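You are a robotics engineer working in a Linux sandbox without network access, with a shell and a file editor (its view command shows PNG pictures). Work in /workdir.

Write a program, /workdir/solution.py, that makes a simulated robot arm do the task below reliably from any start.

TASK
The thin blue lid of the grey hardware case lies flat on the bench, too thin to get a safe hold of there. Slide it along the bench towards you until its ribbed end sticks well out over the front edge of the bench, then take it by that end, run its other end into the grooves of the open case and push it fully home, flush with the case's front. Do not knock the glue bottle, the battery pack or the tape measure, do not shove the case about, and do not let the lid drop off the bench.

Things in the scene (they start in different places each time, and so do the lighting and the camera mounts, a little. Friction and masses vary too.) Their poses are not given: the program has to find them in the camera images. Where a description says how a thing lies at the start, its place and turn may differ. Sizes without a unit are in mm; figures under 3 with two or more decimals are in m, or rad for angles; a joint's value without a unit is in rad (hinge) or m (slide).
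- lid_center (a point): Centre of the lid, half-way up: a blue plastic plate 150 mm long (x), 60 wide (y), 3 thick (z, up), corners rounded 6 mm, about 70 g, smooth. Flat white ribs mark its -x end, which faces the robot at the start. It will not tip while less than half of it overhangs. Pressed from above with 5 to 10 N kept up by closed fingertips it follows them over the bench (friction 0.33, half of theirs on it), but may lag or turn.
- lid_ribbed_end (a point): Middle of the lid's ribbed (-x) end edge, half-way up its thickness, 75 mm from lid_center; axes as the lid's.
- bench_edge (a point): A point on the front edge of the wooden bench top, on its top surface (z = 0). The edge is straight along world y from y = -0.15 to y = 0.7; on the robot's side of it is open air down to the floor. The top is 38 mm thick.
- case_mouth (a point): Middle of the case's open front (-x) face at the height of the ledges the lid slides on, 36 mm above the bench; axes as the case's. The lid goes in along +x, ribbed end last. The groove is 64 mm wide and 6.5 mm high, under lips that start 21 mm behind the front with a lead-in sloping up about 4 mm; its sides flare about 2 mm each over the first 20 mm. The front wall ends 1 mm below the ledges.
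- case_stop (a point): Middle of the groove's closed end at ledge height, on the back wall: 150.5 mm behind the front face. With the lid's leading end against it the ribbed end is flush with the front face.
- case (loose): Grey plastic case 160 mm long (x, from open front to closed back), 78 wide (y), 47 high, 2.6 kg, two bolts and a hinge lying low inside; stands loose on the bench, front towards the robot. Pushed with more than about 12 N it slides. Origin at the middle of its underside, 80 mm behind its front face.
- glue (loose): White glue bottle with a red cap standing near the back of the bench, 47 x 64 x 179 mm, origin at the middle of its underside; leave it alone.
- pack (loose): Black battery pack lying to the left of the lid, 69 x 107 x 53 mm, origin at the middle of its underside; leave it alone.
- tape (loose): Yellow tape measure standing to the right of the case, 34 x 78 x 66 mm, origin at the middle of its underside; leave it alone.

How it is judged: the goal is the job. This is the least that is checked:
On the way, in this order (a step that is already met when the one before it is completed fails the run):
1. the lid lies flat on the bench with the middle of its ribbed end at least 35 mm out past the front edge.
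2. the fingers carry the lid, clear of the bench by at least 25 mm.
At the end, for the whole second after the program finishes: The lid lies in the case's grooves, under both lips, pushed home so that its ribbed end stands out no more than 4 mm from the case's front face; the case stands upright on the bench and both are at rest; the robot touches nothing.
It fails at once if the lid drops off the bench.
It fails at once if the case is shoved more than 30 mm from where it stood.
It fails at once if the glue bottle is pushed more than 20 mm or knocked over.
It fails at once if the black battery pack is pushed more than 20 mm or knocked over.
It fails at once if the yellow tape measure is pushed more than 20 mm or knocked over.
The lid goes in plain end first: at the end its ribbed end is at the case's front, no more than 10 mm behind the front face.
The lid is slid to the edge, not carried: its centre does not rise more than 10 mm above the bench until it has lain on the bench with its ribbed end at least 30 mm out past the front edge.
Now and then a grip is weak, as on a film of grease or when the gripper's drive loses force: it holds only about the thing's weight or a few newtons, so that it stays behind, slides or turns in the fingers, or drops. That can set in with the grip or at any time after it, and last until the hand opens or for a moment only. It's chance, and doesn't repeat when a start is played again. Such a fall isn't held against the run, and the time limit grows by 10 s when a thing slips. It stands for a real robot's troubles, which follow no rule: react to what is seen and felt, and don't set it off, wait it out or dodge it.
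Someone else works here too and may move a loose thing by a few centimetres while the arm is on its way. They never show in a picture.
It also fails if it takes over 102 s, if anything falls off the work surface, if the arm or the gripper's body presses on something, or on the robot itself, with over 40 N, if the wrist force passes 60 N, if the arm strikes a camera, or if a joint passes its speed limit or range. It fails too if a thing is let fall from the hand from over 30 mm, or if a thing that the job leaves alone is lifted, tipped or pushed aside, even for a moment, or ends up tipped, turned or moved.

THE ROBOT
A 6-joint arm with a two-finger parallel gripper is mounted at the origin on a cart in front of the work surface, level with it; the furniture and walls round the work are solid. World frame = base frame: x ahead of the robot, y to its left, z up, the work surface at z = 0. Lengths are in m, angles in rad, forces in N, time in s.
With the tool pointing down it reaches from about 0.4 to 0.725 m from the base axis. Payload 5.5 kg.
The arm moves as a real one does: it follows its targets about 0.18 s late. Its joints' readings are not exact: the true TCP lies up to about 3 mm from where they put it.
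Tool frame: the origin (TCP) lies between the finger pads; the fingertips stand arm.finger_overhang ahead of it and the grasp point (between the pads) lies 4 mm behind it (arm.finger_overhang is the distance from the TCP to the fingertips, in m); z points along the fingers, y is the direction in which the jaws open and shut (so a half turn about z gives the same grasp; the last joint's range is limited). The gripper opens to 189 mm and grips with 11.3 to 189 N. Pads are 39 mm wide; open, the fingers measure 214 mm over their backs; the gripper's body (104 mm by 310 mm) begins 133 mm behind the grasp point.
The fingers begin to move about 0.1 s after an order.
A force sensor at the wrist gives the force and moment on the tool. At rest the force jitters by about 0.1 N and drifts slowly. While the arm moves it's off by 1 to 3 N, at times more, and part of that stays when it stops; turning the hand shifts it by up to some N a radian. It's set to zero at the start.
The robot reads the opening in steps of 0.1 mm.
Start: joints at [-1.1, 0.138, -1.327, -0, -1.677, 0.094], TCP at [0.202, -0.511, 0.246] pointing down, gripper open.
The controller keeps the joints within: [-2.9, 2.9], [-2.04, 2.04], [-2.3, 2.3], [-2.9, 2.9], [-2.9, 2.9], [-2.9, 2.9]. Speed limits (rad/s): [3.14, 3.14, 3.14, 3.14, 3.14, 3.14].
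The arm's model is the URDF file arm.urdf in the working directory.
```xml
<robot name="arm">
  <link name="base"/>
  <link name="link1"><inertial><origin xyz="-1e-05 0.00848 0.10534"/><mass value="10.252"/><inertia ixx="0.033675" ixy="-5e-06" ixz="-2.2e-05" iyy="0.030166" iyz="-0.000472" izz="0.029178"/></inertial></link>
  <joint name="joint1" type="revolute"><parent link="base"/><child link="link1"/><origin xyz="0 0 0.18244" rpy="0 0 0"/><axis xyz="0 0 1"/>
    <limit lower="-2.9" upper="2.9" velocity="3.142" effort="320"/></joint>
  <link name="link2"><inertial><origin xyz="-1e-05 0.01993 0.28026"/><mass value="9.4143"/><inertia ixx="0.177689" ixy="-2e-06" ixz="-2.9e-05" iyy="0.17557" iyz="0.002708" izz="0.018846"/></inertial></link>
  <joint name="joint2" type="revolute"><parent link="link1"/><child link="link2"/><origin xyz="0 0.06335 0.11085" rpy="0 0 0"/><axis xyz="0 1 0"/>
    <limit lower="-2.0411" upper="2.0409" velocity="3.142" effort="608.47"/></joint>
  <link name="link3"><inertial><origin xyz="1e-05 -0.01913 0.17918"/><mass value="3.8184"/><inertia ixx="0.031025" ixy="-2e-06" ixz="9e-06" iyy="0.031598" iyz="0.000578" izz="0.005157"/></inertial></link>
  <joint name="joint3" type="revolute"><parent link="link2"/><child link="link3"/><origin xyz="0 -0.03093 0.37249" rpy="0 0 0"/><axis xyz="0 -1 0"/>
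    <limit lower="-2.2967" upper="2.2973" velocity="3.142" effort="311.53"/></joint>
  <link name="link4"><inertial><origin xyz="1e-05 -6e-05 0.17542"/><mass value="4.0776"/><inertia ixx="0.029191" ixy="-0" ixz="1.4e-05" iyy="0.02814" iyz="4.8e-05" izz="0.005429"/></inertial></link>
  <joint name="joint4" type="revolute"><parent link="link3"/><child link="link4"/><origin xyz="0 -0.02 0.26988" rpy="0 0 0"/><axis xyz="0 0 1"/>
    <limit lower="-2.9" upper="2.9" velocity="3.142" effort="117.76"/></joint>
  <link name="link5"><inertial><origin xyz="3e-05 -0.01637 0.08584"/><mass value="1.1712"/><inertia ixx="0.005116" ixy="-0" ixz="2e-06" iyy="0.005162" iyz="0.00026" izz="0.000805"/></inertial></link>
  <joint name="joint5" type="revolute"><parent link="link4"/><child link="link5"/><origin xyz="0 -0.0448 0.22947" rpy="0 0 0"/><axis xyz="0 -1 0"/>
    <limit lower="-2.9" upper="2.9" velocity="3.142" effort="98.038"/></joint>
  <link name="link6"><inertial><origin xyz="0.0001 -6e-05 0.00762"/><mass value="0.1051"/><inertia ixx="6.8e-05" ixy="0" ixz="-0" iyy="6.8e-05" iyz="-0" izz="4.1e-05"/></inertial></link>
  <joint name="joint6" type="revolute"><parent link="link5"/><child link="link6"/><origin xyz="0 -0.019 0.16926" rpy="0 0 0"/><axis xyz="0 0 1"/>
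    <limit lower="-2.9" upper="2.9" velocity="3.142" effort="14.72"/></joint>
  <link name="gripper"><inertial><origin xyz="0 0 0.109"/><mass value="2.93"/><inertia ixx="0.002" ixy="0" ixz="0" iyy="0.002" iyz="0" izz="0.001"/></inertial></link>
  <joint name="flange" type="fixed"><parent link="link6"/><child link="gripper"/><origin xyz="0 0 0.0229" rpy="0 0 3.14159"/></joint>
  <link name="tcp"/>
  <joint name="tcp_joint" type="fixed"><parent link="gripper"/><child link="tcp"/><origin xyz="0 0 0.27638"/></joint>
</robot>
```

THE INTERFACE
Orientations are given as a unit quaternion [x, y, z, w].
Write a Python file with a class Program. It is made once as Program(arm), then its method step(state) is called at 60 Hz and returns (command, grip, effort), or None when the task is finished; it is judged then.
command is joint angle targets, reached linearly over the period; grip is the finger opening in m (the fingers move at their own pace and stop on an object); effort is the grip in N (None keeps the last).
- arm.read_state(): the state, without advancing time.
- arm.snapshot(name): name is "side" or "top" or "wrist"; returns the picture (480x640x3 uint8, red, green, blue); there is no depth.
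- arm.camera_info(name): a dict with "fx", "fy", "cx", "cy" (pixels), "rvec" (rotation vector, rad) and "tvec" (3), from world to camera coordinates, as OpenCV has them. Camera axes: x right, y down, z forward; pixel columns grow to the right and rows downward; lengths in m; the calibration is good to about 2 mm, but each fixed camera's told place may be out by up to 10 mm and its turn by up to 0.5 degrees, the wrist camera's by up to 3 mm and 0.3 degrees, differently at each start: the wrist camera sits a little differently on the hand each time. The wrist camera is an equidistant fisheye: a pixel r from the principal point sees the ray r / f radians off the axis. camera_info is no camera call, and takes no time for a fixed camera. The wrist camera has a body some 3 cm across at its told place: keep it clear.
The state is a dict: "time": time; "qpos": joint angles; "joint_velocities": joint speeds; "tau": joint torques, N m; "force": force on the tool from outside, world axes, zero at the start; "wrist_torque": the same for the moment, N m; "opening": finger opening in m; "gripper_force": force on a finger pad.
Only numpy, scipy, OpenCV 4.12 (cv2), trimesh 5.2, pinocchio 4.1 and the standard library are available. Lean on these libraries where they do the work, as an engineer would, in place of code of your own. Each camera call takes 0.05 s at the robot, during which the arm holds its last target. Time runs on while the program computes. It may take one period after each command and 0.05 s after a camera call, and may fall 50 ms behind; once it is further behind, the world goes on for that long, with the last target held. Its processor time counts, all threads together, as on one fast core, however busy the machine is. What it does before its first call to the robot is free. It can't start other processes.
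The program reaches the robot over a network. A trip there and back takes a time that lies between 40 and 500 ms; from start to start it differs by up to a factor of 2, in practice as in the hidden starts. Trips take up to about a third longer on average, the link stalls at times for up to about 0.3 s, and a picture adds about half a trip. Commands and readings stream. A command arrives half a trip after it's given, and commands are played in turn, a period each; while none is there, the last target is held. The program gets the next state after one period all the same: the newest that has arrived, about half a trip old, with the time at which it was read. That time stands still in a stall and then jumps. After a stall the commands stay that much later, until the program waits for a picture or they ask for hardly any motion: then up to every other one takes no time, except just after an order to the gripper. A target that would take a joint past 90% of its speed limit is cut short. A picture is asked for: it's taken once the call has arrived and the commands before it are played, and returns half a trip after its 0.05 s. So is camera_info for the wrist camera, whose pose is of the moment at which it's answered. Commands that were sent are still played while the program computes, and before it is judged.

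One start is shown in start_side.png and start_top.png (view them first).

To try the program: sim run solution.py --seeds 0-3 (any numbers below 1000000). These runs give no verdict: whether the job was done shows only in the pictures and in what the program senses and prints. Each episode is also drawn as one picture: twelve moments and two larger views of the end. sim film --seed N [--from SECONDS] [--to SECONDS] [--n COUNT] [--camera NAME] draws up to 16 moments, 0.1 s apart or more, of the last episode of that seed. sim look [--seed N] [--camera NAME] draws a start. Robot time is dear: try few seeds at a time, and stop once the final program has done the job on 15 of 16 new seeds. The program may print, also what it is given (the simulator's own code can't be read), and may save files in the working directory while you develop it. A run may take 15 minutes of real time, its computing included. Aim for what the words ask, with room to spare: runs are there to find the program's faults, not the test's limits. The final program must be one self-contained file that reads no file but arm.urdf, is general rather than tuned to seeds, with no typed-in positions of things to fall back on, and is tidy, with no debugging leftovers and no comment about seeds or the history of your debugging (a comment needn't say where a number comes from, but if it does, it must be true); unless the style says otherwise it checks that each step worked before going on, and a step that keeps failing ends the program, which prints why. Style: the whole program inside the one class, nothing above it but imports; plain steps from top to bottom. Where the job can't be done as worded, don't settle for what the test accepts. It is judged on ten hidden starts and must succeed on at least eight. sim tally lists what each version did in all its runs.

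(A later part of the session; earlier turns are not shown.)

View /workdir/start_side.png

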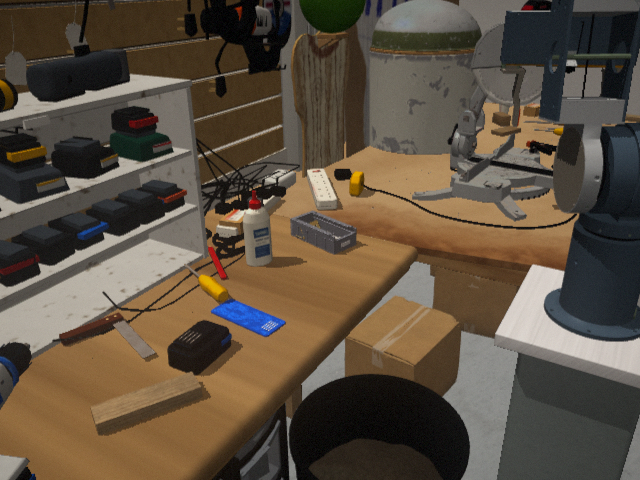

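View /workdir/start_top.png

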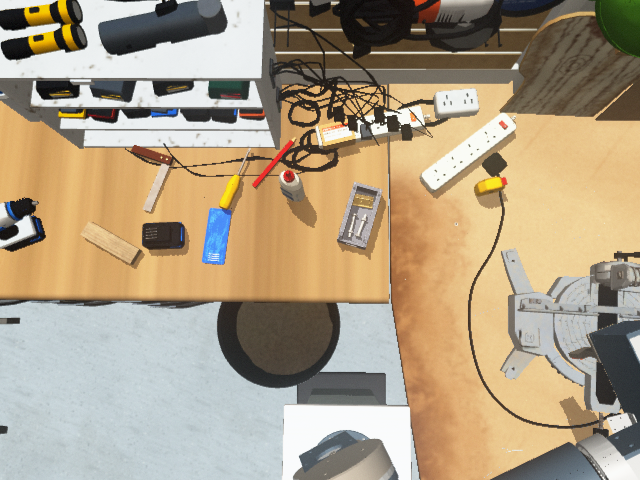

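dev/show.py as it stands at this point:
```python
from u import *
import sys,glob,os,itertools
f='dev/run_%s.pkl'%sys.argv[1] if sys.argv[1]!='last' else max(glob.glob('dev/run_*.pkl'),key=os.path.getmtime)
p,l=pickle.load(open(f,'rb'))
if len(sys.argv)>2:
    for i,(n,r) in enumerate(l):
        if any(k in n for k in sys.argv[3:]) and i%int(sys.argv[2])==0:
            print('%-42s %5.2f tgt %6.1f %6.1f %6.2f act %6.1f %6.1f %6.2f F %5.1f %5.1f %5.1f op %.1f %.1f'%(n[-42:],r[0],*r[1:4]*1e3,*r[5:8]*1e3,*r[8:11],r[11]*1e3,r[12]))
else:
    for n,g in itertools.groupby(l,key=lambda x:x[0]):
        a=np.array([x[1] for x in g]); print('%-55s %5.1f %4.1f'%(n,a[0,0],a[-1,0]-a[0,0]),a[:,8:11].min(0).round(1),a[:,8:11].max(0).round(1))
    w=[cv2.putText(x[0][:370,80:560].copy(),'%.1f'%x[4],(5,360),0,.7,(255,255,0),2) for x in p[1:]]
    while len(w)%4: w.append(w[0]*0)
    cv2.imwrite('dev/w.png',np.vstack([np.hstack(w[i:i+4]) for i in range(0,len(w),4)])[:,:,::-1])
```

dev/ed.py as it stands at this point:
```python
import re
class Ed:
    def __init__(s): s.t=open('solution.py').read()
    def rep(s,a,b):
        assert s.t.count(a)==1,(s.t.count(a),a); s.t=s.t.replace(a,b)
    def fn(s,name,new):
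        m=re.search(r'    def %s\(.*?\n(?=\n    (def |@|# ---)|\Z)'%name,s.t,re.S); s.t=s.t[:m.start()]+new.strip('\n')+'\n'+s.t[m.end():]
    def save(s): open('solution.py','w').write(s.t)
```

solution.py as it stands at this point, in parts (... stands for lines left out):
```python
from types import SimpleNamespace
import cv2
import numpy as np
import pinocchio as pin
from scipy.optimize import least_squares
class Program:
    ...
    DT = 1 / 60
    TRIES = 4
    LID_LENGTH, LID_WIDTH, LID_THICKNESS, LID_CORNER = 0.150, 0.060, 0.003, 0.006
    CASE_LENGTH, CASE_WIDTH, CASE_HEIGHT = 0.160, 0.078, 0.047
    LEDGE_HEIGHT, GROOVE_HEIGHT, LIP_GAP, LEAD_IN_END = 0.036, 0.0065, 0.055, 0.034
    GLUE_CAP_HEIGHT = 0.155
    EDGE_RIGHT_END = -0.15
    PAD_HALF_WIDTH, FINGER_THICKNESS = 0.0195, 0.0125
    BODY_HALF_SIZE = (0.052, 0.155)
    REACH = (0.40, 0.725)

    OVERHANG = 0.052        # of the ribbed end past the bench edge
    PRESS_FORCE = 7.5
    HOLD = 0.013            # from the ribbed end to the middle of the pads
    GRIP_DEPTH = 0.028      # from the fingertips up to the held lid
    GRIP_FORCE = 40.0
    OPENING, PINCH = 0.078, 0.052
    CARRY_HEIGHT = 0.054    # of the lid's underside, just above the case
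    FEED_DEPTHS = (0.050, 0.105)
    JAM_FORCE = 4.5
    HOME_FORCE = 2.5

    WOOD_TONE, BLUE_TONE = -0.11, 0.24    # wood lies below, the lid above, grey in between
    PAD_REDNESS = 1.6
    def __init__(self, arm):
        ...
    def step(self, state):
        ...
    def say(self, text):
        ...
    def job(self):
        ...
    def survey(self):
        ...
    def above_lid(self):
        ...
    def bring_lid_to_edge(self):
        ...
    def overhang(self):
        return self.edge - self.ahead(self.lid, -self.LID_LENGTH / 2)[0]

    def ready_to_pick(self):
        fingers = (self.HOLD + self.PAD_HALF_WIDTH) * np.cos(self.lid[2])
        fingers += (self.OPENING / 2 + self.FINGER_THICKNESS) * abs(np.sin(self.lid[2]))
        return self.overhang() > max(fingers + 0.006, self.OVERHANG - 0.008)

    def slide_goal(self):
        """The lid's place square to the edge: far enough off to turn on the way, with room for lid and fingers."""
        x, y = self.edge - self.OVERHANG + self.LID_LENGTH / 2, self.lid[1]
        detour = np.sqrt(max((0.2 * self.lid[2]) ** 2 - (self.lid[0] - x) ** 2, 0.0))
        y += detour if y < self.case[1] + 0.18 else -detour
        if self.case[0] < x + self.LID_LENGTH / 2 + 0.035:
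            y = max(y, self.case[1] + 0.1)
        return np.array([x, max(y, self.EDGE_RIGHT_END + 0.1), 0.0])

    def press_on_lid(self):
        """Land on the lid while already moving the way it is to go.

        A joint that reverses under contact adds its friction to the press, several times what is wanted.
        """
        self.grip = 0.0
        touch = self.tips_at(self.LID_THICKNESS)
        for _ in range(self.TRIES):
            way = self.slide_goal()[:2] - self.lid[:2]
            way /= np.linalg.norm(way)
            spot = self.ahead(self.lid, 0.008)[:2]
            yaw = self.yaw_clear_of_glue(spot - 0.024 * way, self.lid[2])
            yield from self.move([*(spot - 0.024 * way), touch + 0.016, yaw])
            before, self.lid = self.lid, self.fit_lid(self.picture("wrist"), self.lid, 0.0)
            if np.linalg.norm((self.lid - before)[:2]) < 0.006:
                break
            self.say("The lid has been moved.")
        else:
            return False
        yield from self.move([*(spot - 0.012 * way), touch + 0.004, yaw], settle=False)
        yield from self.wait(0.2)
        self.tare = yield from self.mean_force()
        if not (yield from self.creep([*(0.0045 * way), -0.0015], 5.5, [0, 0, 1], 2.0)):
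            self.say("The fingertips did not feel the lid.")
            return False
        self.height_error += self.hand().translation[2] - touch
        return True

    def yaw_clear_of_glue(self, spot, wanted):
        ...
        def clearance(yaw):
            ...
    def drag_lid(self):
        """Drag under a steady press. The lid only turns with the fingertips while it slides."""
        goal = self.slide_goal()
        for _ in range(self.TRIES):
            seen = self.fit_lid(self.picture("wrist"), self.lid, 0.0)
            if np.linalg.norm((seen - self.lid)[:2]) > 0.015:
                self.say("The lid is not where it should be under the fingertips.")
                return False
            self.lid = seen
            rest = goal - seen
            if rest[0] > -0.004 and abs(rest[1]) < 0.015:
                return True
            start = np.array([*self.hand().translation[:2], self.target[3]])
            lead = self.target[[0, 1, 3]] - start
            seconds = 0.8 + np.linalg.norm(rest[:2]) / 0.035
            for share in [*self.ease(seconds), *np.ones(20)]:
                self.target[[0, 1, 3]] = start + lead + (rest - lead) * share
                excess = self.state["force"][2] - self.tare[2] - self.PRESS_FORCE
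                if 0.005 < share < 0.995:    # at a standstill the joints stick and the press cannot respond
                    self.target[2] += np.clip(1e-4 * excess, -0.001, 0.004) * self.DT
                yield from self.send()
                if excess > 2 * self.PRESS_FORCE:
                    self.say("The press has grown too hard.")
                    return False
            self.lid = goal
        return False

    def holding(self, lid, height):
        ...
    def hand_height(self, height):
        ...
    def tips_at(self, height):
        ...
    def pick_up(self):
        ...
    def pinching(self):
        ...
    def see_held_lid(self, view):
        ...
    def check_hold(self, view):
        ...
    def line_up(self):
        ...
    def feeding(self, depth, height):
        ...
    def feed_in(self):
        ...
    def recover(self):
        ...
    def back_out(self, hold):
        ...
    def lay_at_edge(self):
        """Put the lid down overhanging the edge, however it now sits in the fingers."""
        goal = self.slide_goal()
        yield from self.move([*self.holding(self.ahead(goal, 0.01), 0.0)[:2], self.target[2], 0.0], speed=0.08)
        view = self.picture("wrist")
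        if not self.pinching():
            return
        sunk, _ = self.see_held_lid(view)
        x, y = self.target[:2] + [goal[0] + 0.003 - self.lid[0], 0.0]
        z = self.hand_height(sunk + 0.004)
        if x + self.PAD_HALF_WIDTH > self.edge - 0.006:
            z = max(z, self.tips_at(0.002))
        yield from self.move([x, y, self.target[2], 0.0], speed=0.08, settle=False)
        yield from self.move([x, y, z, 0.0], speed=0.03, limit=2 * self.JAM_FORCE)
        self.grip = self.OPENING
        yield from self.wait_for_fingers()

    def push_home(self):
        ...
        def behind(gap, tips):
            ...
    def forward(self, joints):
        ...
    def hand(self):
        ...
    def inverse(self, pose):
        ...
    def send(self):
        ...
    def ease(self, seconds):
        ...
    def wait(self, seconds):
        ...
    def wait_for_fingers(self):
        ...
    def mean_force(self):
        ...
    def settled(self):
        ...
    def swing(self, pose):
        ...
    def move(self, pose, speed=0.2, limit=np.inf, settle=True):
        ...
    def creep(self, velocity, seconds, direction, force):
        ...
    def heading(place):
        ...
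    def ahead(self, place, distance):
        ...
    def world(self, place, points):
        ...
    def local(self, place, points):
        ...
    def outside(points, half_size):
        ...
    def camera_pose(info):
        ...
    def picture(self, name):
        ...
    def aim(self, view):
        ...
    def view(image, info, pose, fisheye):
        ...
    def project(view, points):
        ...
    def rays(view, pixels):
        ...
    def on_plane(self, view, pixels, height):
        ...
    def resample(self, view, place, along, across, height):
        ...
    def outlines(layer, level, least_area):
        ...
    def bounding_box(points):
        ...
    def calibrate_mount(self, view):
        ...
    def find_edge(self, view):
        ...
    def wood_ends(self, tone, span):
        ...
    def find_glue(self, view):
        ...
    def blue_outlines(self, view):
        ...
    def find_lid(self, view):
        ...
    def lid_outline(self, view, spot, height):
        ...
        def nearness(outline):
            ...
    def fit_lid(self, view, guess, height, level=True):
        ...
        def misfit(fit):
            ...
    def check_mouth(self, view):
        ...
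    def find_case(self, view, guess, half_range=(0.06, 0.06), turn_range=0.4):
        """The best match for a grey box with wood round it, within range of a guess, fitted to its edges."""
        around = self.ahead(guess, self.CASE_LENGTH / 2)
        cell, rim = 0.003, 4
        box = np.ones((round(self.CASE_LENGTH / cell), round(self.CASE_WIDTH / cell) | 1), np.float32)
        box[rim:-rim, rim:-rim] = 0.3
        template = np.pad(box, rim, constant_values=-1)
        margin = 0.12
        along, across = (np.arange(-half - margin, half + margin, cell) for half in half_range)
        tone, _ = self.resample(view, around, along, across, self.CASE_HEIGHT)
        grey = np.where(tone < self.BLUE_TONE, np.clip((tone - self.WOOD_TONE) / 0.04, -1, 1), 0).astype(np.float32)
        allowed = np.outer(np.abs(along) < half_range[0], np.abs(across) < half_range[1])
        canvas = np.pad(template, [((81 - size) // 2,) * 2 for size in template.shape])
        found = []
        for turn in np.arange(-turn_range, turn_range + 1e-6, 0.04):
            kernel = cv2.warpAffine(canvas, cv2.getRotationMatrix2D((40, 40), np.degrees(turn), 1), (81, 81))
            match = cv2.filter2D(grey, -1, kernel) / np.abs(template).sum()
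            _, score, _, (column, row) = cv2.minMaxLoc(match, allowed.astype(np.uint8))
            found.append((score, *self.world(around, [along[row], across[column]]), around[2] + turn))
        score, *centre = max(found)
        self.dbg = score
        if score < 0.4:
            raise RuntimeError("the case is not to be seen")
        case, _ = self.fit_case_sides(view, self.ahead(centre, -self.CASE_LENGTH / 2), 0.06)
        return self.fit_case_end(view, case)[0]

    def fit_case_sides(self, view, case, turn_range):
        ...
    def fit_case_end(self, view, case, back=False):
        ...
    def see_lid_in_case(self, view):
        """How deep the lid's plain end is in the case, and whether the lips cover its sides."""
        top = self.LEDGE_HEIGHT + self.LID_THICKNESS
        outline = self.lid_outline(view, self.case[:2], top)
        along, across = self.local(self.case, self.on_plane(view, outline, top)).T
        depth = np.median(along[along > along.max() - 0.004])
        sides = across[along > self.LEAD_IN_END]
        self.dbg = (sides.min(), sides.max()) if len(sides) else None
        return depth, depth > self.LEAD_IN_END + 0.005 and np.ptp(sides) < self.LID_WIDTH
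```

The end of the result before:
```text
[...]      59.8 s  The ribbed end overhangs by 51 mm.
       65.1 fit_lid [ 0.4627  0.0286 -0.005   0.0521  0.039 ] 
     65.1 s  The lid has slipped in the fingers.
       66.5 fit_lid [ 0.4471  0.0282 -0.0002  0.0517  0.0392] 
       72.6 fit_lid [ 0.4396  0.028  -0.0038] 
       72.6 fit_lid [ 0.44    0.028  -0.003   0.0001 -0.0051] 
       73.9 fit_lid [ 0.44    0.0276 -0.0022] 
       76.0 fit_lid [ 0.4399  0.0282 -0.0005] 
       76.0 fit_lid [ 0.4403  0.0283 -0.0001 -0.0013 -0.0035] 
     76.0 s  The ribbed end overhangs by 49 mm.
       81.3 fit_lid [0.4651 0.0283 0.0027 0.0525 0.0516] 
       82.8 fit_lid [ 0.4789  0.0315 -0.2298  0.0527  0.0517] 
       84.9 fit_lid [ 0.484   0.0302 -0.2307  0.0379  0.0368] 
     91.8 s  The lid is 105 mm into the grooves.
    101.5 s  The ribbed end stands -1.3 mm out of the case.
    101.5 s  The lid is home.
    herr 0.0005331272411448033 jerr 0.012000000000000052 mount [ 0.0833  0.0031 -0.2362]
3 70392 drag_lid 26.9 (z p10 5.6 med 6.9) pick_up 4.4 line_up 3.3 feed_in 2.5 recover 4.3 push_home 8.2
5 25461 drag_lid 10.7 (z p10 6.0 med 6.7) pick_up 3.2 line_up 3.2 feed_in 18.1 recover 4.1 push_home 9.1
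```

```bash
cd /workdir; python3 dev/show.py 70392 10 pick_up | cut -c42- | awk '$1>23&&$1<26.2{print $1,$9,$15,$16}' | paste -sd'|'; python3 dev/show.py 25461 10 pick_up | cut -c42- | awk '$1>62&&$1<65.2{print $1,$9,$15,$16}'| paste -sd'|'; python3 dev/show.py 70392 | awk '$2>54 && $2<72'
cat > dev/e8.py <<'E'
from ed import Ed
e=Ed()
e.fn('slide_goal','''
    def slide_goal(self):
        """The lid's place at the edge, as square to it as it can be turned on the way."""
        way = max(self.OVERHANG - self.overhang(), 0.0)
        yaw = self.lid[2] - np.clip(self.lid[2], -way * self.TURN_RATE, way * self.TURN_RATE)
        return self.at_edge(self.lid[1], yaw)

    def at_edge(self, y, yaw):
        x = self.edge - self.OVERHANG + self.LID_LENGTH / 2 * np.cos(yaw)
        return np.array([x, max(y, self.EDGE_RIGHT_END + 0.065), yaw])
''')
e.rep("    PRESS_FORCE = 7.5\n","    PRESS_FORCE = 7.5\n    TURN_RATE = 5.0         # rad that the lid can be turned per metre of sliding\n")
e.rep("0.078, 0.052","0.076, 0.052")
e.rep("fingers + 0.006","fingers + 0.004")
e.rep("rest[0] > -0.004","rest[0] > -0.0025")
e.rep('''        goal = self.slide_goal()
        yield from self.move([*self.holding(''','''        goal = self.at_edge(max(self.lid[1], self.case[1] + 0.1), 0.0)
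        yield from self.move([*self.holding(''')
e.rep("        self.dbg = score\n","")
e.rep("        self.dbg = (sides.min(), sides.max()) if len(sides) else None\n","")
e.save()
E
python3 dev/e8.py; sed -n 1,480p solution.py
```

```text
23.03 -17.71 78.0 0.0|23.20 -17.77 73.1 0.0|23.37 -17.77 58.2 40.0|23.54 -17.77 58.2 40.0|23.68 -17.77 58.2 40.0|23.83 -17.77 58.2 40.0|24.01 -17.77 58.2 40.0|24.19 -14.52 58.2 40.0|24.38 -0.06 58.2 40.0|24.50 10.84 58.2 40.0|24.65 22.40 58.2 40.0|24.84 32.45 58.2 40.0|25.04 37.03 58.2 40.0|25.18 38.02 58.2 40.0|25.38 36.89 58.2 40.0|25.53 36.44 56.4 0.1
62.13 -17.79 78.0 0.0|62.26 -17.92 78.0 0.0|62.47 -17.92 58.2 40.1|62.63 -17.91 58.2 40.0|62.78 -17.91 58.2 40.0|62.92 -17.91 58.2 40.0|63.13 -17.91 58.2 40.0|63.30 -15.04 58.2 40.0|63.44 -4.78 58.2 40.0|63.62 10.90 58.2 40.0|63.77 21.72 58.2 40.0|63.97 31.66 58.2 40.0|64.13 35.58 58.2 40.0|64.28 37.30 58.2 40.0|64.47 36.68 58.2 40.0|64.63 36.27 58.2 40.0|64.80 36.14 58.2 40.0
bring_lid_to_edge/press_on_lid/wait                      55.0  0.2 [-0.5 -1.2 -0.6] [0.6 0.4 0.4]
bring_lid_to_edge/press_on_lid/mean_force                55.2  0.2 [-0.5 -0.3 -0.8] [0.5 0.3 0.2]
bring_lid_to_edge/press_on_lid/creep                     55.4  3.3 [-0.6 -1.3 -0.7] [0.5 0.3 2.6]
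bring_lid_to_edge/drag_lid                               58.7  1.2 [-1.8 -7.5  3.1] [ 0.6 -1.4 22.9]
bring_lid_to_edge/move                                   59.9  2.3 [ -3.  -11.9  -2.8] [ 1.6  1.2 36.1]
bring_lid_to_edge/press_on_lid/move                      62.2  2.8 [-2.3 -1.8 -2.2] [1.6 1.7 4.8]
bring_lid_to_edge/press_on_lid/wait                      65.0  0.2 [-1.  -1.  -0.6] [-0.2  0.3  0.5]
bring_lid_to_edge/press_on_lid/mean_force                65.2  0.2 [-0.8 -0.2 -1. ] [-0.3  0.4 -0.5]
bring_lid_to_edge/press_on_lid/creep                     65.4  3.2 [-0.7 -1.  -1. ] [0.4 0.8 1.6]
bring_lid_to_edge/drag_lid                               68.7  1.5 [-1.7 -7.3  2.1] [ 0.5 -1.1 25.9]
bring_lid_to_edge/move                                   70.2  4.2 [ -2.3 -11.3  -3. ] [ 1.6  1.6 33.7]
from types import SimpleNamespace

import cv2
import numpy as np
import pinocchio as pin
from scipy.optimize import least_squares


class Program:
    """Slide the lid over the bench edge, pinch its sides, feed it into the case, push it home.

    The steps are generators that yield once per control period. The tool always points down, so
    a hand pose is (x, y, z, yaw). A thing's place is (x, y, yaw): of the lid's centre, or of the
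    middle of the case's front face.
    """

    DT = 1 / 60
    TRIES = 4

    LID_LENGTH, LID_WIDTH, LID_THICKNESS, LID_CORNER = 0.150, 0.060, 0.003, 0.006
    CASE_LENGTH, CASE_WIDTH, CASE_HEIGHT = 0.160, 0.078, 0.047
    LEDGE_HEIGHT, GROOVE_HEIGHT, LIP_GAP, LEAD_IN_END = 0.036, 0.0065, 0.055, 0.034
    GLUE_CAP_HEIGHT = 0.155
    EDGE_RIGHT_END = -0.15
    PAD_HALF_WIDTH, FINGER_THICKNESS = 0.0195, 0.0125
    BODY_HALF_SIZE = (0.052, 0.155)
    REACH = (0.40, 0.725)

    OVERHANG = 0.052        # of the ribbed end past the bench edge
    PRESS_FORCE = 7.5
    TURN_RATE = 5.0         # rad that the lid can be turned per metre of sliding
    HOLD = 0.013            # from the ribbed end to the middle of the pads
    GRIP_DEPTH = 0.028      # from the fingertips up to the held lid
    GRIP_FORCE = 40.0
    OPENING, PINCH = 0.076, 0.052
    CARRY_HEIGHT = 0.054    # of the lid's underside, just above the case
    FEED_DEPTHS = (0.050, 0.105)
    JAM_FORCE = 4.5
    HOME_FORCE = 2.5

    WOOD_TONE, BLUE_TONE = -0.11, 0.24    # wood lies below, the lid above, grey in between
    PAD_REDNESS = 1.6

    def __init__(self, arm):
        self.arm = arm
        self.model = pin.buildModelFromUrdf("arm.urdf")
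        self.data = self.model.createData()
        self.tcp = self.model.getFrameId("tcp")
        self.state = arm.read_state()
        self.joints = np.array(self.state["qpos"])
        self.joint_error = np.zeros(6)
        self.height_error = 0.0
        self.grip = 0.0
        self.wrist_info = arm.camera_info("wrist")
        self.mount = self.hand().actInv(self.camera_pose(self.wrist_info))
        self.target = self.seen_from = self.grasp = self.level_bias = self.tare = None
        self.edge = self.lid = self.case = self.top_error = self.glue = None
        self.steps = self.job()

    def step(self, state):
        self.state = state
        try:
            next(self.steps)
        except StopIteration:
            return None
        except RuntimeError as reason:
            self.say(f"Giving up: {reason}.")
            return None
        return self.joints - self.joint_error, self.grip, self.GRIP_FORCE

    def say(self, text):
        print(f"{self.state['time']:5.1f} s  {text}")

    # ---------------------------------------------------------------- the job

    def job(self):
        yield from self.survey()
        for _ in range(self.TRIES):
            yield from self.bring_lid_to_edge()
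            if (yield from self.pick_up()) and (yield from self.line_up()) and (yield from self.feed_in()):
                break
            yield from self.recover()
        else:
            raise RuntimeError("the lid could not be brought into the grooves")
        yield from self.push_home()

    def survey(self):
        """Find the things from above, calibrate the wrist camera, and measure the edge and the case with it."""
        top = self.picture("top")
        self.lid = self.find_lid(top)
        self.case = self.find_case(top, (np.mean(self.REACH), 0.0, 0.0), (0.2, 0.4), 0.6)
        self.glue = self.find_glue(top)
        x, y, yaw = self.ahead(self.case, -0.04)
        yield from self.swing([x, y, 0.22, yaw])
        yield from self.move([x, y, 0.13, yaw])
        case_view = self.picture("wrist")
        yield from self.move(self.above_lid())
        view = self.picture("wrist")
        self.calibrate_mount(view)
        _, skew = self.find_edge(self.aim(view))
        self.joint_error[5] += skew    # the edge runs along y, so any skew is the hand's own
        self.joints[5] += skew
        self.target[3] -= skew
        self.edge, _ = self.find_edge(self.aim(view))
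        case = self.find_case(self.aim(case_view), self.case)
        errors = [case - self.case, self.find_lid(view) - self.lid]
        case_moved = np.linalg.norm(errors[0][:2]) > np.linalg.norm(errors[1][:2]) + 0.01
        self.case, self.top_error = case, errors[int(case_moved)]
        self.glue += self.top_error[:2]

    def above_lid(self):
        return np.array([max(self.lid[0] - 0.13, self.REACH[0]), self.lid[1], 0.17, 0.0])

    def bring_lid_to_edge(self):
        """Slide the lid until the open fingers can pass the bench edge on both sides of its end."""
        for _ in range(self.TRIES):
            yield from self.move(self.above_lid())
            self.lid = self.find_lid(self.picture("wrist"))
            if not self.ready_to_pick():
                dragged = (yield from self.press_on_lid()) and (yield from self.drag_lid())
                yield from self.move(self.target + [0, 0, 0.025, 0], settle=False)
                if not dragged:
                    continue
            self.grip = self.OPENING
            yield from self.move(self.holding(self.lid, 0.045))
            view = self.picture("wrist")
            self.lid = self.fit_lid(view, self.lid, 0.0)
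            if self.ready_to_pick():
                self.level_bias = self.fit_lid(view, self.lid, 0.0, level=False)[3:]
                self.say(f"The ribbed end overhangs by {1000 * self.overhang():.0f} mm.")
                return
        raise RuntimeError("the lid does not follow the fingertips to the edge")

    def overhang(self):
        return self.edge - self.ahead(self.lid, -self.LID_LENGTH / 2)[0]

    def ready_to_pick(self):
        fingers = (self.HOLD + self.PAD_HALF_WIDTH) * np.cos(self.lid[2])
        fingers += (self.OPENING / 2 + self.FINGER_THICKNESS) * abs(np.sin(self.lid[2]))
        return self.overhang() > max(fingers + 0.004, self.OVERHANG - 0.008)

    def slide_goal(self):
        """The lid's place at the edge, as square to it as it can be turned on the way."""
        way = max(self.OVERHANG - self.overhang(), 0.0)
        yaw = self.lid[2] - np.clip(self.lid[2], -way * self.TURN_RATE, way * self.TURN_RATE)
        return self.at_edge(self.lid[1], yaw)

    def at_edge(self, y, yaw):
        x = self.edge - self.OVERHANG + self.LID_LENGTH / 2 * np.cos(yaw)
        return np.array([x, max(y, self.EDGE_RIGHT_END + 0.065), yaw])

    def press_on_lid(self):
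        """Land on the lid while already moving the way it is to go.

        A joint that reverses under contact adds its friction to the press, several times what is wanted.
        """
        self.grip = 0.0
        touch = self.tips_at(self.LID_THICKNESS)
        for _ in range(self.TRIES):
            way = self.slide_goal()[:2] - self.lid[:2]
            way /= np.linalg.norm(way)
            spot = self.ahead(self.lid, 0.008)[:2]
            yaw = self.yaw_clear_of_glue(spot - 0.024 * way, self.lid[2])
            yield from self.move([*(spot - 0.024 * way), touch + 0.016, yaw])
            before, self.lid = self.lid, self.fit_lid(self.picture("wrist"), self.lid, 0.0)
            if np.linalg.norm((self.lid - before)[:2]) < 0.006:
                break
            self.say("The lid has been moved.")
        else:
            return False
        yield from self.move([*(spot - 0.012 * way), touch + 0.004, yaw], settle=False)
        yield from self.wait(0.2)
        self.tare = yield from self.mean_force()
        if not (yield from self.creep([*(0.0045 * way), -0.0015], 5.5, [0, 0, 1], 2.0)):
            self.say("The fingertips did not feel the lid.")
            return False
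        self.height_error += self.hand().translation[2] - touch
        return True

    def yaw_clear_of_glue(self, spot, wanted):
        """The hand's yaw nearest the wanted one at which its wide body keeps off the bottle."""
        def clearance(yaw):
            return self.outside(self.local((*spot, yaw), self.glue), self.BODY_HALF_SIZE)
        yaws = sorted([wanted, *np.linspace(-0.85, 0.85, 35)], key=lambda yaw: abs(yaw - wanted))
        return max(yaws, key=lambda yaw: min(clearance(yaw), 0.06))

    def drag_lid(self):
        """Drag under a steady press. The lid only turns with the fingertips while it slides."""
        goal = self.slide_goal()
        for _ in range(self.TRIES):
            seen = self.fit_lid(self.picture("wrist"), self.lid, 0.0)
            if np.linalg.norm((seen - self.lid)[:2]) > 0.015:
                self.say("The lid is not where it should be under the fingertips.")
                return False
            self.lid = seen
            rest = goal - seen
            if rest[0] > -0.0025 and abs(rest[1]) < 0.015:
                return True
            start = np.array([*self.hand().translation[:2], self.target[3]])
            lead = self.target[[0, 1, 3]] - start
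            seconds = 0.8 + np.linalg.norm(rest[:2]) / 0.035
            for share in [*self.ease(seconds), *np.ones(20)]:
                self.target[[0, 1, 3]] = start + lead + (rest - lead) * share
                excess = self.state["force"][2] - self.tare[2] - self.PRESS_FORCE
                if 0.005 < share < 0.995:    # at a standstill the joints stick and the press cannot respond
                    self.target[2] += np.clip(1e-4 * excess, -0.001, 0.004) * self.DT
                yield from self.send()
                if excess > 2 * self.PRESS_FORCE:
                    self.say("The press has grown too hard.")
                    return False
            self.lid = goal
        return False

    def holding(self, lid, height):
        """The hand pose that holds the ribbed end of a lid with its underside at this height."""
        x, y, yaw = self.ahead(lid, self.HOLD - self.LID_LENGTH / 2)
        return np.array([x, y, self.hand_height(height), yaw])

    def hand_height(self, height):
        return height + self.LID_THICKNESS / 2 + self.tips_at(-self.GRIP_DEPTH)

    def tips_at(self, height):
        return height + self.arm.finger_overhang + self.height_error

    def pick_up(self):
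        """Pinch the overhanging end by its sides and lift it in over the bench."""
        if not (yield from self.move(self.holding(self.lid, 0.0), speed=0.03, limit=self.JAM_FORCE)):
            self.say("The fingers met something beside the lid.")
            return False
        self.grip = self.PINCH
        yield from self.wait_for_fingers()
        if not self.pinching():
            self.say("The fingers did not close on the lid.")
            return False
        yield from self.move(self.holding(self.lid, self.CARRY_HEIGHT), speed=0.08, settle=False)
        yield from self.move(self.holding(self.ahead(self.lid, 0.025), self.CARRY_HEIGHT))
        return self.check_hold(self.picture("wrist"))

    def pinching(self):
        return self.grip == self.PINCH and abs(self.state["opening"] - self.LID_WIDTH) < 0.005

    def see_held_lid(self, view):
        """Update the place of the lid in the fingers. Return how far its held and its plain end have sunk."""
        height = self.hand().translation[2] - self.hand_height(0.0)
        fit = self.fit_lid(view, self.ahead(self.seen_from, self.LID_LENGTH / 2 - self.HOLD), height, level=False)
        self.lid = fit[:3]
        self.grasp = [*self.local(self.lid, self.seen_from[:2]), self.seen_from[2] - self.lid[2]]
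        return height + self.level_bias - fit[3:]

    def check_hold(self, view):
        if not self.pinching():
            self.say("The lid has slipped out of the fingers.")
            return False
        held_end, plain_end = np.abs(self.see_held_lid(view))
        slid = np.linalg.norm(self.holding(self.lid, 0.0)[:2] - self.seen_from[:2])
        if plain_end > 0.003 or held_end > 0.004 or slid > 0.008:
            self.say("The lid has slipped in the fingers.")
            return False
        return True

    def line_up(self):
        """Bring the lid's plain end to the case's mouth, following the case if it has been moved."""
        entry = self.LEDGE_HEIGHT + self.GROOVE_HEIGHT / 2    # about half-way between ledge and lead-in
        for _ in range(self.TRIES):
            yield from self.move(self.feeding(-0.018, self.CARRY_HEIGHT))
            view = self.picture("wrist")
            if not self.check_hold(view):
                return False
            if self.check_mouth(view):
                yield from self.move(self.feeding(-0.02, entry), settle=False)
                yield from self.move(self.feeding(-0.013, entry), speed=0.025)
                view = self.picture("wrist")
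                if not self.check_hold(view):
                    return False
                if self.check_mouth(view):
                    return True
                yield from self.move(self.feeding(-0.018, self.CARRY_HEIGHT), settle=False)
            self.say("The case has been moved.")
            yield from self.move([self.edge, self.case[1] + 0.25, self.target[2], 0.0])    # out of the top view
            self.case = self.find_case(self.picture("top"), self.case, (0.08, 0.08)) + self.top_error
        return False

    def feeding(self, depth, height):
        """The hand pose that puts the lid, as it was last seen in the fingers, this deep into the case."""
        goal = self.ahead(self.case, depth - self.LID_LENGTH / 2)
        return np.array([*self.world(goal, self.grasp[:2]), self.hand_height(height), goal[2] + self.grasp[2]])

    def feed_in(self):
        """Run the lid along the middle of the grooves. Once it is under the lips it can do without the grip."""
        height = self.LEDGE_HEIGHT + (self.GROOVE_HEIGHT - self.LID_THICKNESS) / 2
        for goal in self.FEED_DEPTHS:
            free = yield from self.move(self.feeding(goal, height), speed=0.025, limit=self.JAM_FORCE)
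            view = self.picture("wrist")
            depth, under_lips = self.see_lid_in_case(view)
            if not under_lips:
                self.say("The lid has not gone under the lips.")
                return False
            self.case, _ = self.fit_case_sides(view, self.case, 0.02)
            if not (free and self.pinching()):
                self.say("The lid jams or slips.")
                break
        self.say(f"The lid is {1000 * depth:.0f} mm into the grooves.")
        return True

    def recover(self):
        """Get the lid to lie flat on the bench again, wherever a failed try has left it."""
        if self.pinching():
            yield from self.back_out(self.HOLD)
        if self.pinching():
            yield from self.lay_at_edge()
        yield from self.move([*self.target[:2], 0.08, self.target[3]], settle=False)
        self.grip = self.OPENING
        yield from self.move([max(self.target[0] - 0.03, self.edge - 0.03), self.target[1], 0.17, 0.0])
        view = self.picture("wrist")
        self.lid = self.find_lid(view)
        along, across = self.local(self.case, self.ahead(self.lid, self.LID_LENGTH / 2)[:2])
        fit = self.fit_lid(view, self.lid, 0.015, level=False)
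        if along > -0.01 and abs(across) < self.CASE_WIDTH and fit[4] > self.LEDGE_HEIGHT / 2:
            self.say("The lid leans on the case.")
            x, y, _, yaw = self.holding(self.ahead(fit, 0.025), 0.0)
            yield from self.move([x, y, self.tips_at(0.04), yaw])
            yield from self.move([x, y, self.tips_at(0.003), yaw], speed=0.025, limit=self.JAM_FORCE)
            self.grip = 0.0
            yield from self.wait_for_fingers()
            yield from self.move(self.target + [0, 0, 0.002, 0], settle=False)
            yield from self.back_out(self.HOLD + 0.025)
            self.grip = self.OPENING
            yield from self.wait_for_fingers()
            yield from self.move([*self.target[:2], 0.08, yaw], settle=False)

    def back_out(self, hold):
        """Draw a lid held this far from its ribbed end back until it is clear of the case."""
        along, across = self.local(self.case, self.target[:2])
        depth = along + self.LID_LENGTH - hold + 0.008
        if depth > 0 and abs(across) < self.CASE_WIDTH:
            yield from self.move(self.target - [*(depth * self.heading(self.case)), 0, 0], speed=0.05)

    def lay_at_edge(self):
        """Put the lid down overhanging the edge, however it now sits in the fingers."""
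        goal = self.at_edge(max(self.lid[1], self.case[1] + 0.1), 0.0)
        yield from self.move([*self.holding(self.ahead(goal, 0.01), 0.0)[:2], self.target[2], 0.0], speed=0.08)
        view = self.picture("wrist")
        if not self.pinching():
            return
        sunk, _ = self.see_held_lid(view)
        x, y = self.target[:2] + [goal[0] + 0.003 - self.lid[0], 0.0]
        z = self.hand_height(sunk + 0.004)
        if x + self.PAD_HALF_WIDTH > self.edge - 0.006:
            z = max(z, self.tips_at(0.002))
        yield from self.move([x, y, self.target[2], 0.0], speed=0.08, settle=False)
        yield from self.move([x, y, z, 0.0], speed=0.03, limit=2 * self.JAM_FORCE)
        self.grip = self.OPENING
        yield from self.wait_for_fingers()

    def push_home(self):
        """Let go, and push on the ribbed end with closed fingertips until the lid meets its stop."""
        def behind(gap, tips):
            x, y, yaw = self.ahead(self.case, -gap - self.PAD_HALF_WIDTH)
            return [x, y, self.tips_at(tips), yaw]

        self.grip = self.OPENING
        yield from self.wait_for_fingers()
        depth, _ = self.see_lid_in_case(self.picture("wrist"))
        tips = self.LEDGE_HEIGHT - 0.002    # high enough for the hand's body to pass over the bottle
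        for _ in range(self.TRIES):
            proud = self.LID_LENGTH - depth
            sag = (self.GROOVE_HEIGHT - self.LID_THICKNESS) * proud / depth
            yield from self.move(behind(proud + 0.016, tips - sag - 0.001))
            self.grip = 0.0
            yield from self.wait_for_fingers()
            stopped = not (yield from self.move(behind(0.004, tips), speed=0.03, limit=self.JAM_FORCE))
            if not stopped:
                self.tare = yield from self.mean_force()
                way = np.array([*self.heading(self.case), 0.0])
                stopped = yield from self.creep(0.002 * way, 4.0, -way, self.HOME_FORCE)
            gap = -self.local(self.case, self.target[:2])[0] - self.PAD_HALF_WIDTH + 0.012
            yield from self.move(behind(gap, tips), settle=False)
            yield from self.move(behind(gap, 0.11), settle=False)
            yield from self.move(behind(0.005, 0.11))
            view = self.picture("wrist")
            self.case, _ = self.fit_case_sides(view, self.case, 0.04)
            self.case, _ = self.fit_case_end(view, self.case, back=True)
            depth, under_lips = self.see_lid_in_case(view)
            if not under_lips:
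                raise RuntimeError("the lid is no longer in the grooves")
            self.say(f"The ribbed end stands {1000 * (self.LID_LENGTH - depth):.1f} mm out of the case.")
            if stopped and abs(self.LID_LENGTH - depth) < 0.003:
                self.say("The lid is home.")
                return
        raise RuntimeError("the lid does not go fully home")

    # ---------------------------------------------------------------- motion

    def forward(self, joints):
        pin.framesForwardKinematics(self.model, self.data, joints)
        return self.data.oMf[self.tcp].copy()

    def hand(self):
        return self.forward(self.state["qpos"] + self.joint_error)

    def inverse(self, pose):
        wanted = pin.SE3(pin.rpy.rpyToMatrix(np.pi, 0.0, pose[3]), np.array(pose[:3]))
        joints = self.joints.copy()
        for _ in range(60):
            error = pin.log6(self.forward(joints).actInv(wanted)).vector
            if np.abs(error).max() < 1e-6 and np.all(np.abs(joints) < self.model.upperPositionLimit - 0.02):
                return joints
            change = np.linalg.solve(pin.computeFrameJacobian(self.model, self.data, joints, self.tcp), error)
            joints += change / max(1.0, np.abs(change).max() / 0.2)
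        raise RuntimeError(f"the hand pose {np.round(pose, 3)} is out of reach")

    def send(self):
        if self.grip == self.PINCH and not self.pinching():    # emptied fingers would ride up on the fallen lid
            self.grip = self.OPENING
        self.joints = self.inverse(self.target)
        yield

    def ease(self, seconds):
        return (1 - np.cos(np.linspace(0, np.pi, int(seconds / self.DT) + 1)[1:])) / 2

    def wait(self, seconds):
        for _ in range(round(seconds / self.DT)):
            yield

    def wait_for_fingers(self):
        yield from self.wait(0.5)
        for _ in range(12):
            before = self.state
            yield from self.wait(0.15)
            if self.state["time"] - before["time"] > 0.1 and abs(self.state["opening"] - before["opening"]) < 3e-4:
                if abs(self.state["opening"] - self.grip) < 0.002 or self.state["gripper_force"] > 0.2:
                    return

    def mean_force(self):
        forces = []
        for _ in range(10):
            forces.append(self.state["force"])
            yield
        return np.mean(forces, axis=0)

    def settled(self):
        return (np.linalg.norm(self.hand().translation - self.target[:3]) < 5e-4
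                and np.abs(self.state["joint_velocities"]).max() < 0.01)

    def swing(self, pose):
        """Move in joint space."""
        start, end = self.joints, self.inverse(pose)
        for share in self.ease(0.6 + np.abs(end - start).max() / 0.9):
            self.joints = start + (end - start) * share
            yield
        self.target = np.array(pose)

    def move(self, pose, speed=0.2, limit=np.inf, settle=True):
        """Move in a straight line. Given a force limit, stop and return False if it is passed or the grip fades."""
        start, change = self.target, np.array(pose) - self.target
        seconds = max(np.linalg.norm(change[:3]) / speed, abs(change[3]) / 1.0)
        shares = self.ease(0.4 + seconds) if seconds > 0 else []
        force = self.state["force"]
        watch_grip = np.isfinite(limit) and self.state["gripper_force"] > self.GRIP_FORCE / 2
        load = np.zeros(3)
        for share in [*shares, *np.ones(75 if settle else 0)]:
            self.target = start + change * share
            yield from self.send()
            load += 0.3 * (self.state["force"] - force - load)
            if np.linalg.norm(load) > limit or (watch_grip and self.state["gripper_force"] < self.GRIP_FORCE / 4):
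                yield from self.move([*self.hand().translation, self.target[3]])
                return False
            if share == 1 and self.settled():
                break
        return True

    def creep(self, velocity, seconds, direction, force):
        """Advance slowly until this force is felt along the direction; False if it never is."""
        felt = 0.0
        for _ in range(round(seconds / self.DT)):
            self.target[:3] += np.array(velocity) * self.DT
            yield from self.send()
            felt += 0.5 * ((self.state["force"] - self.tare) @ direction - felt)
            if felt > force:
                return True
```

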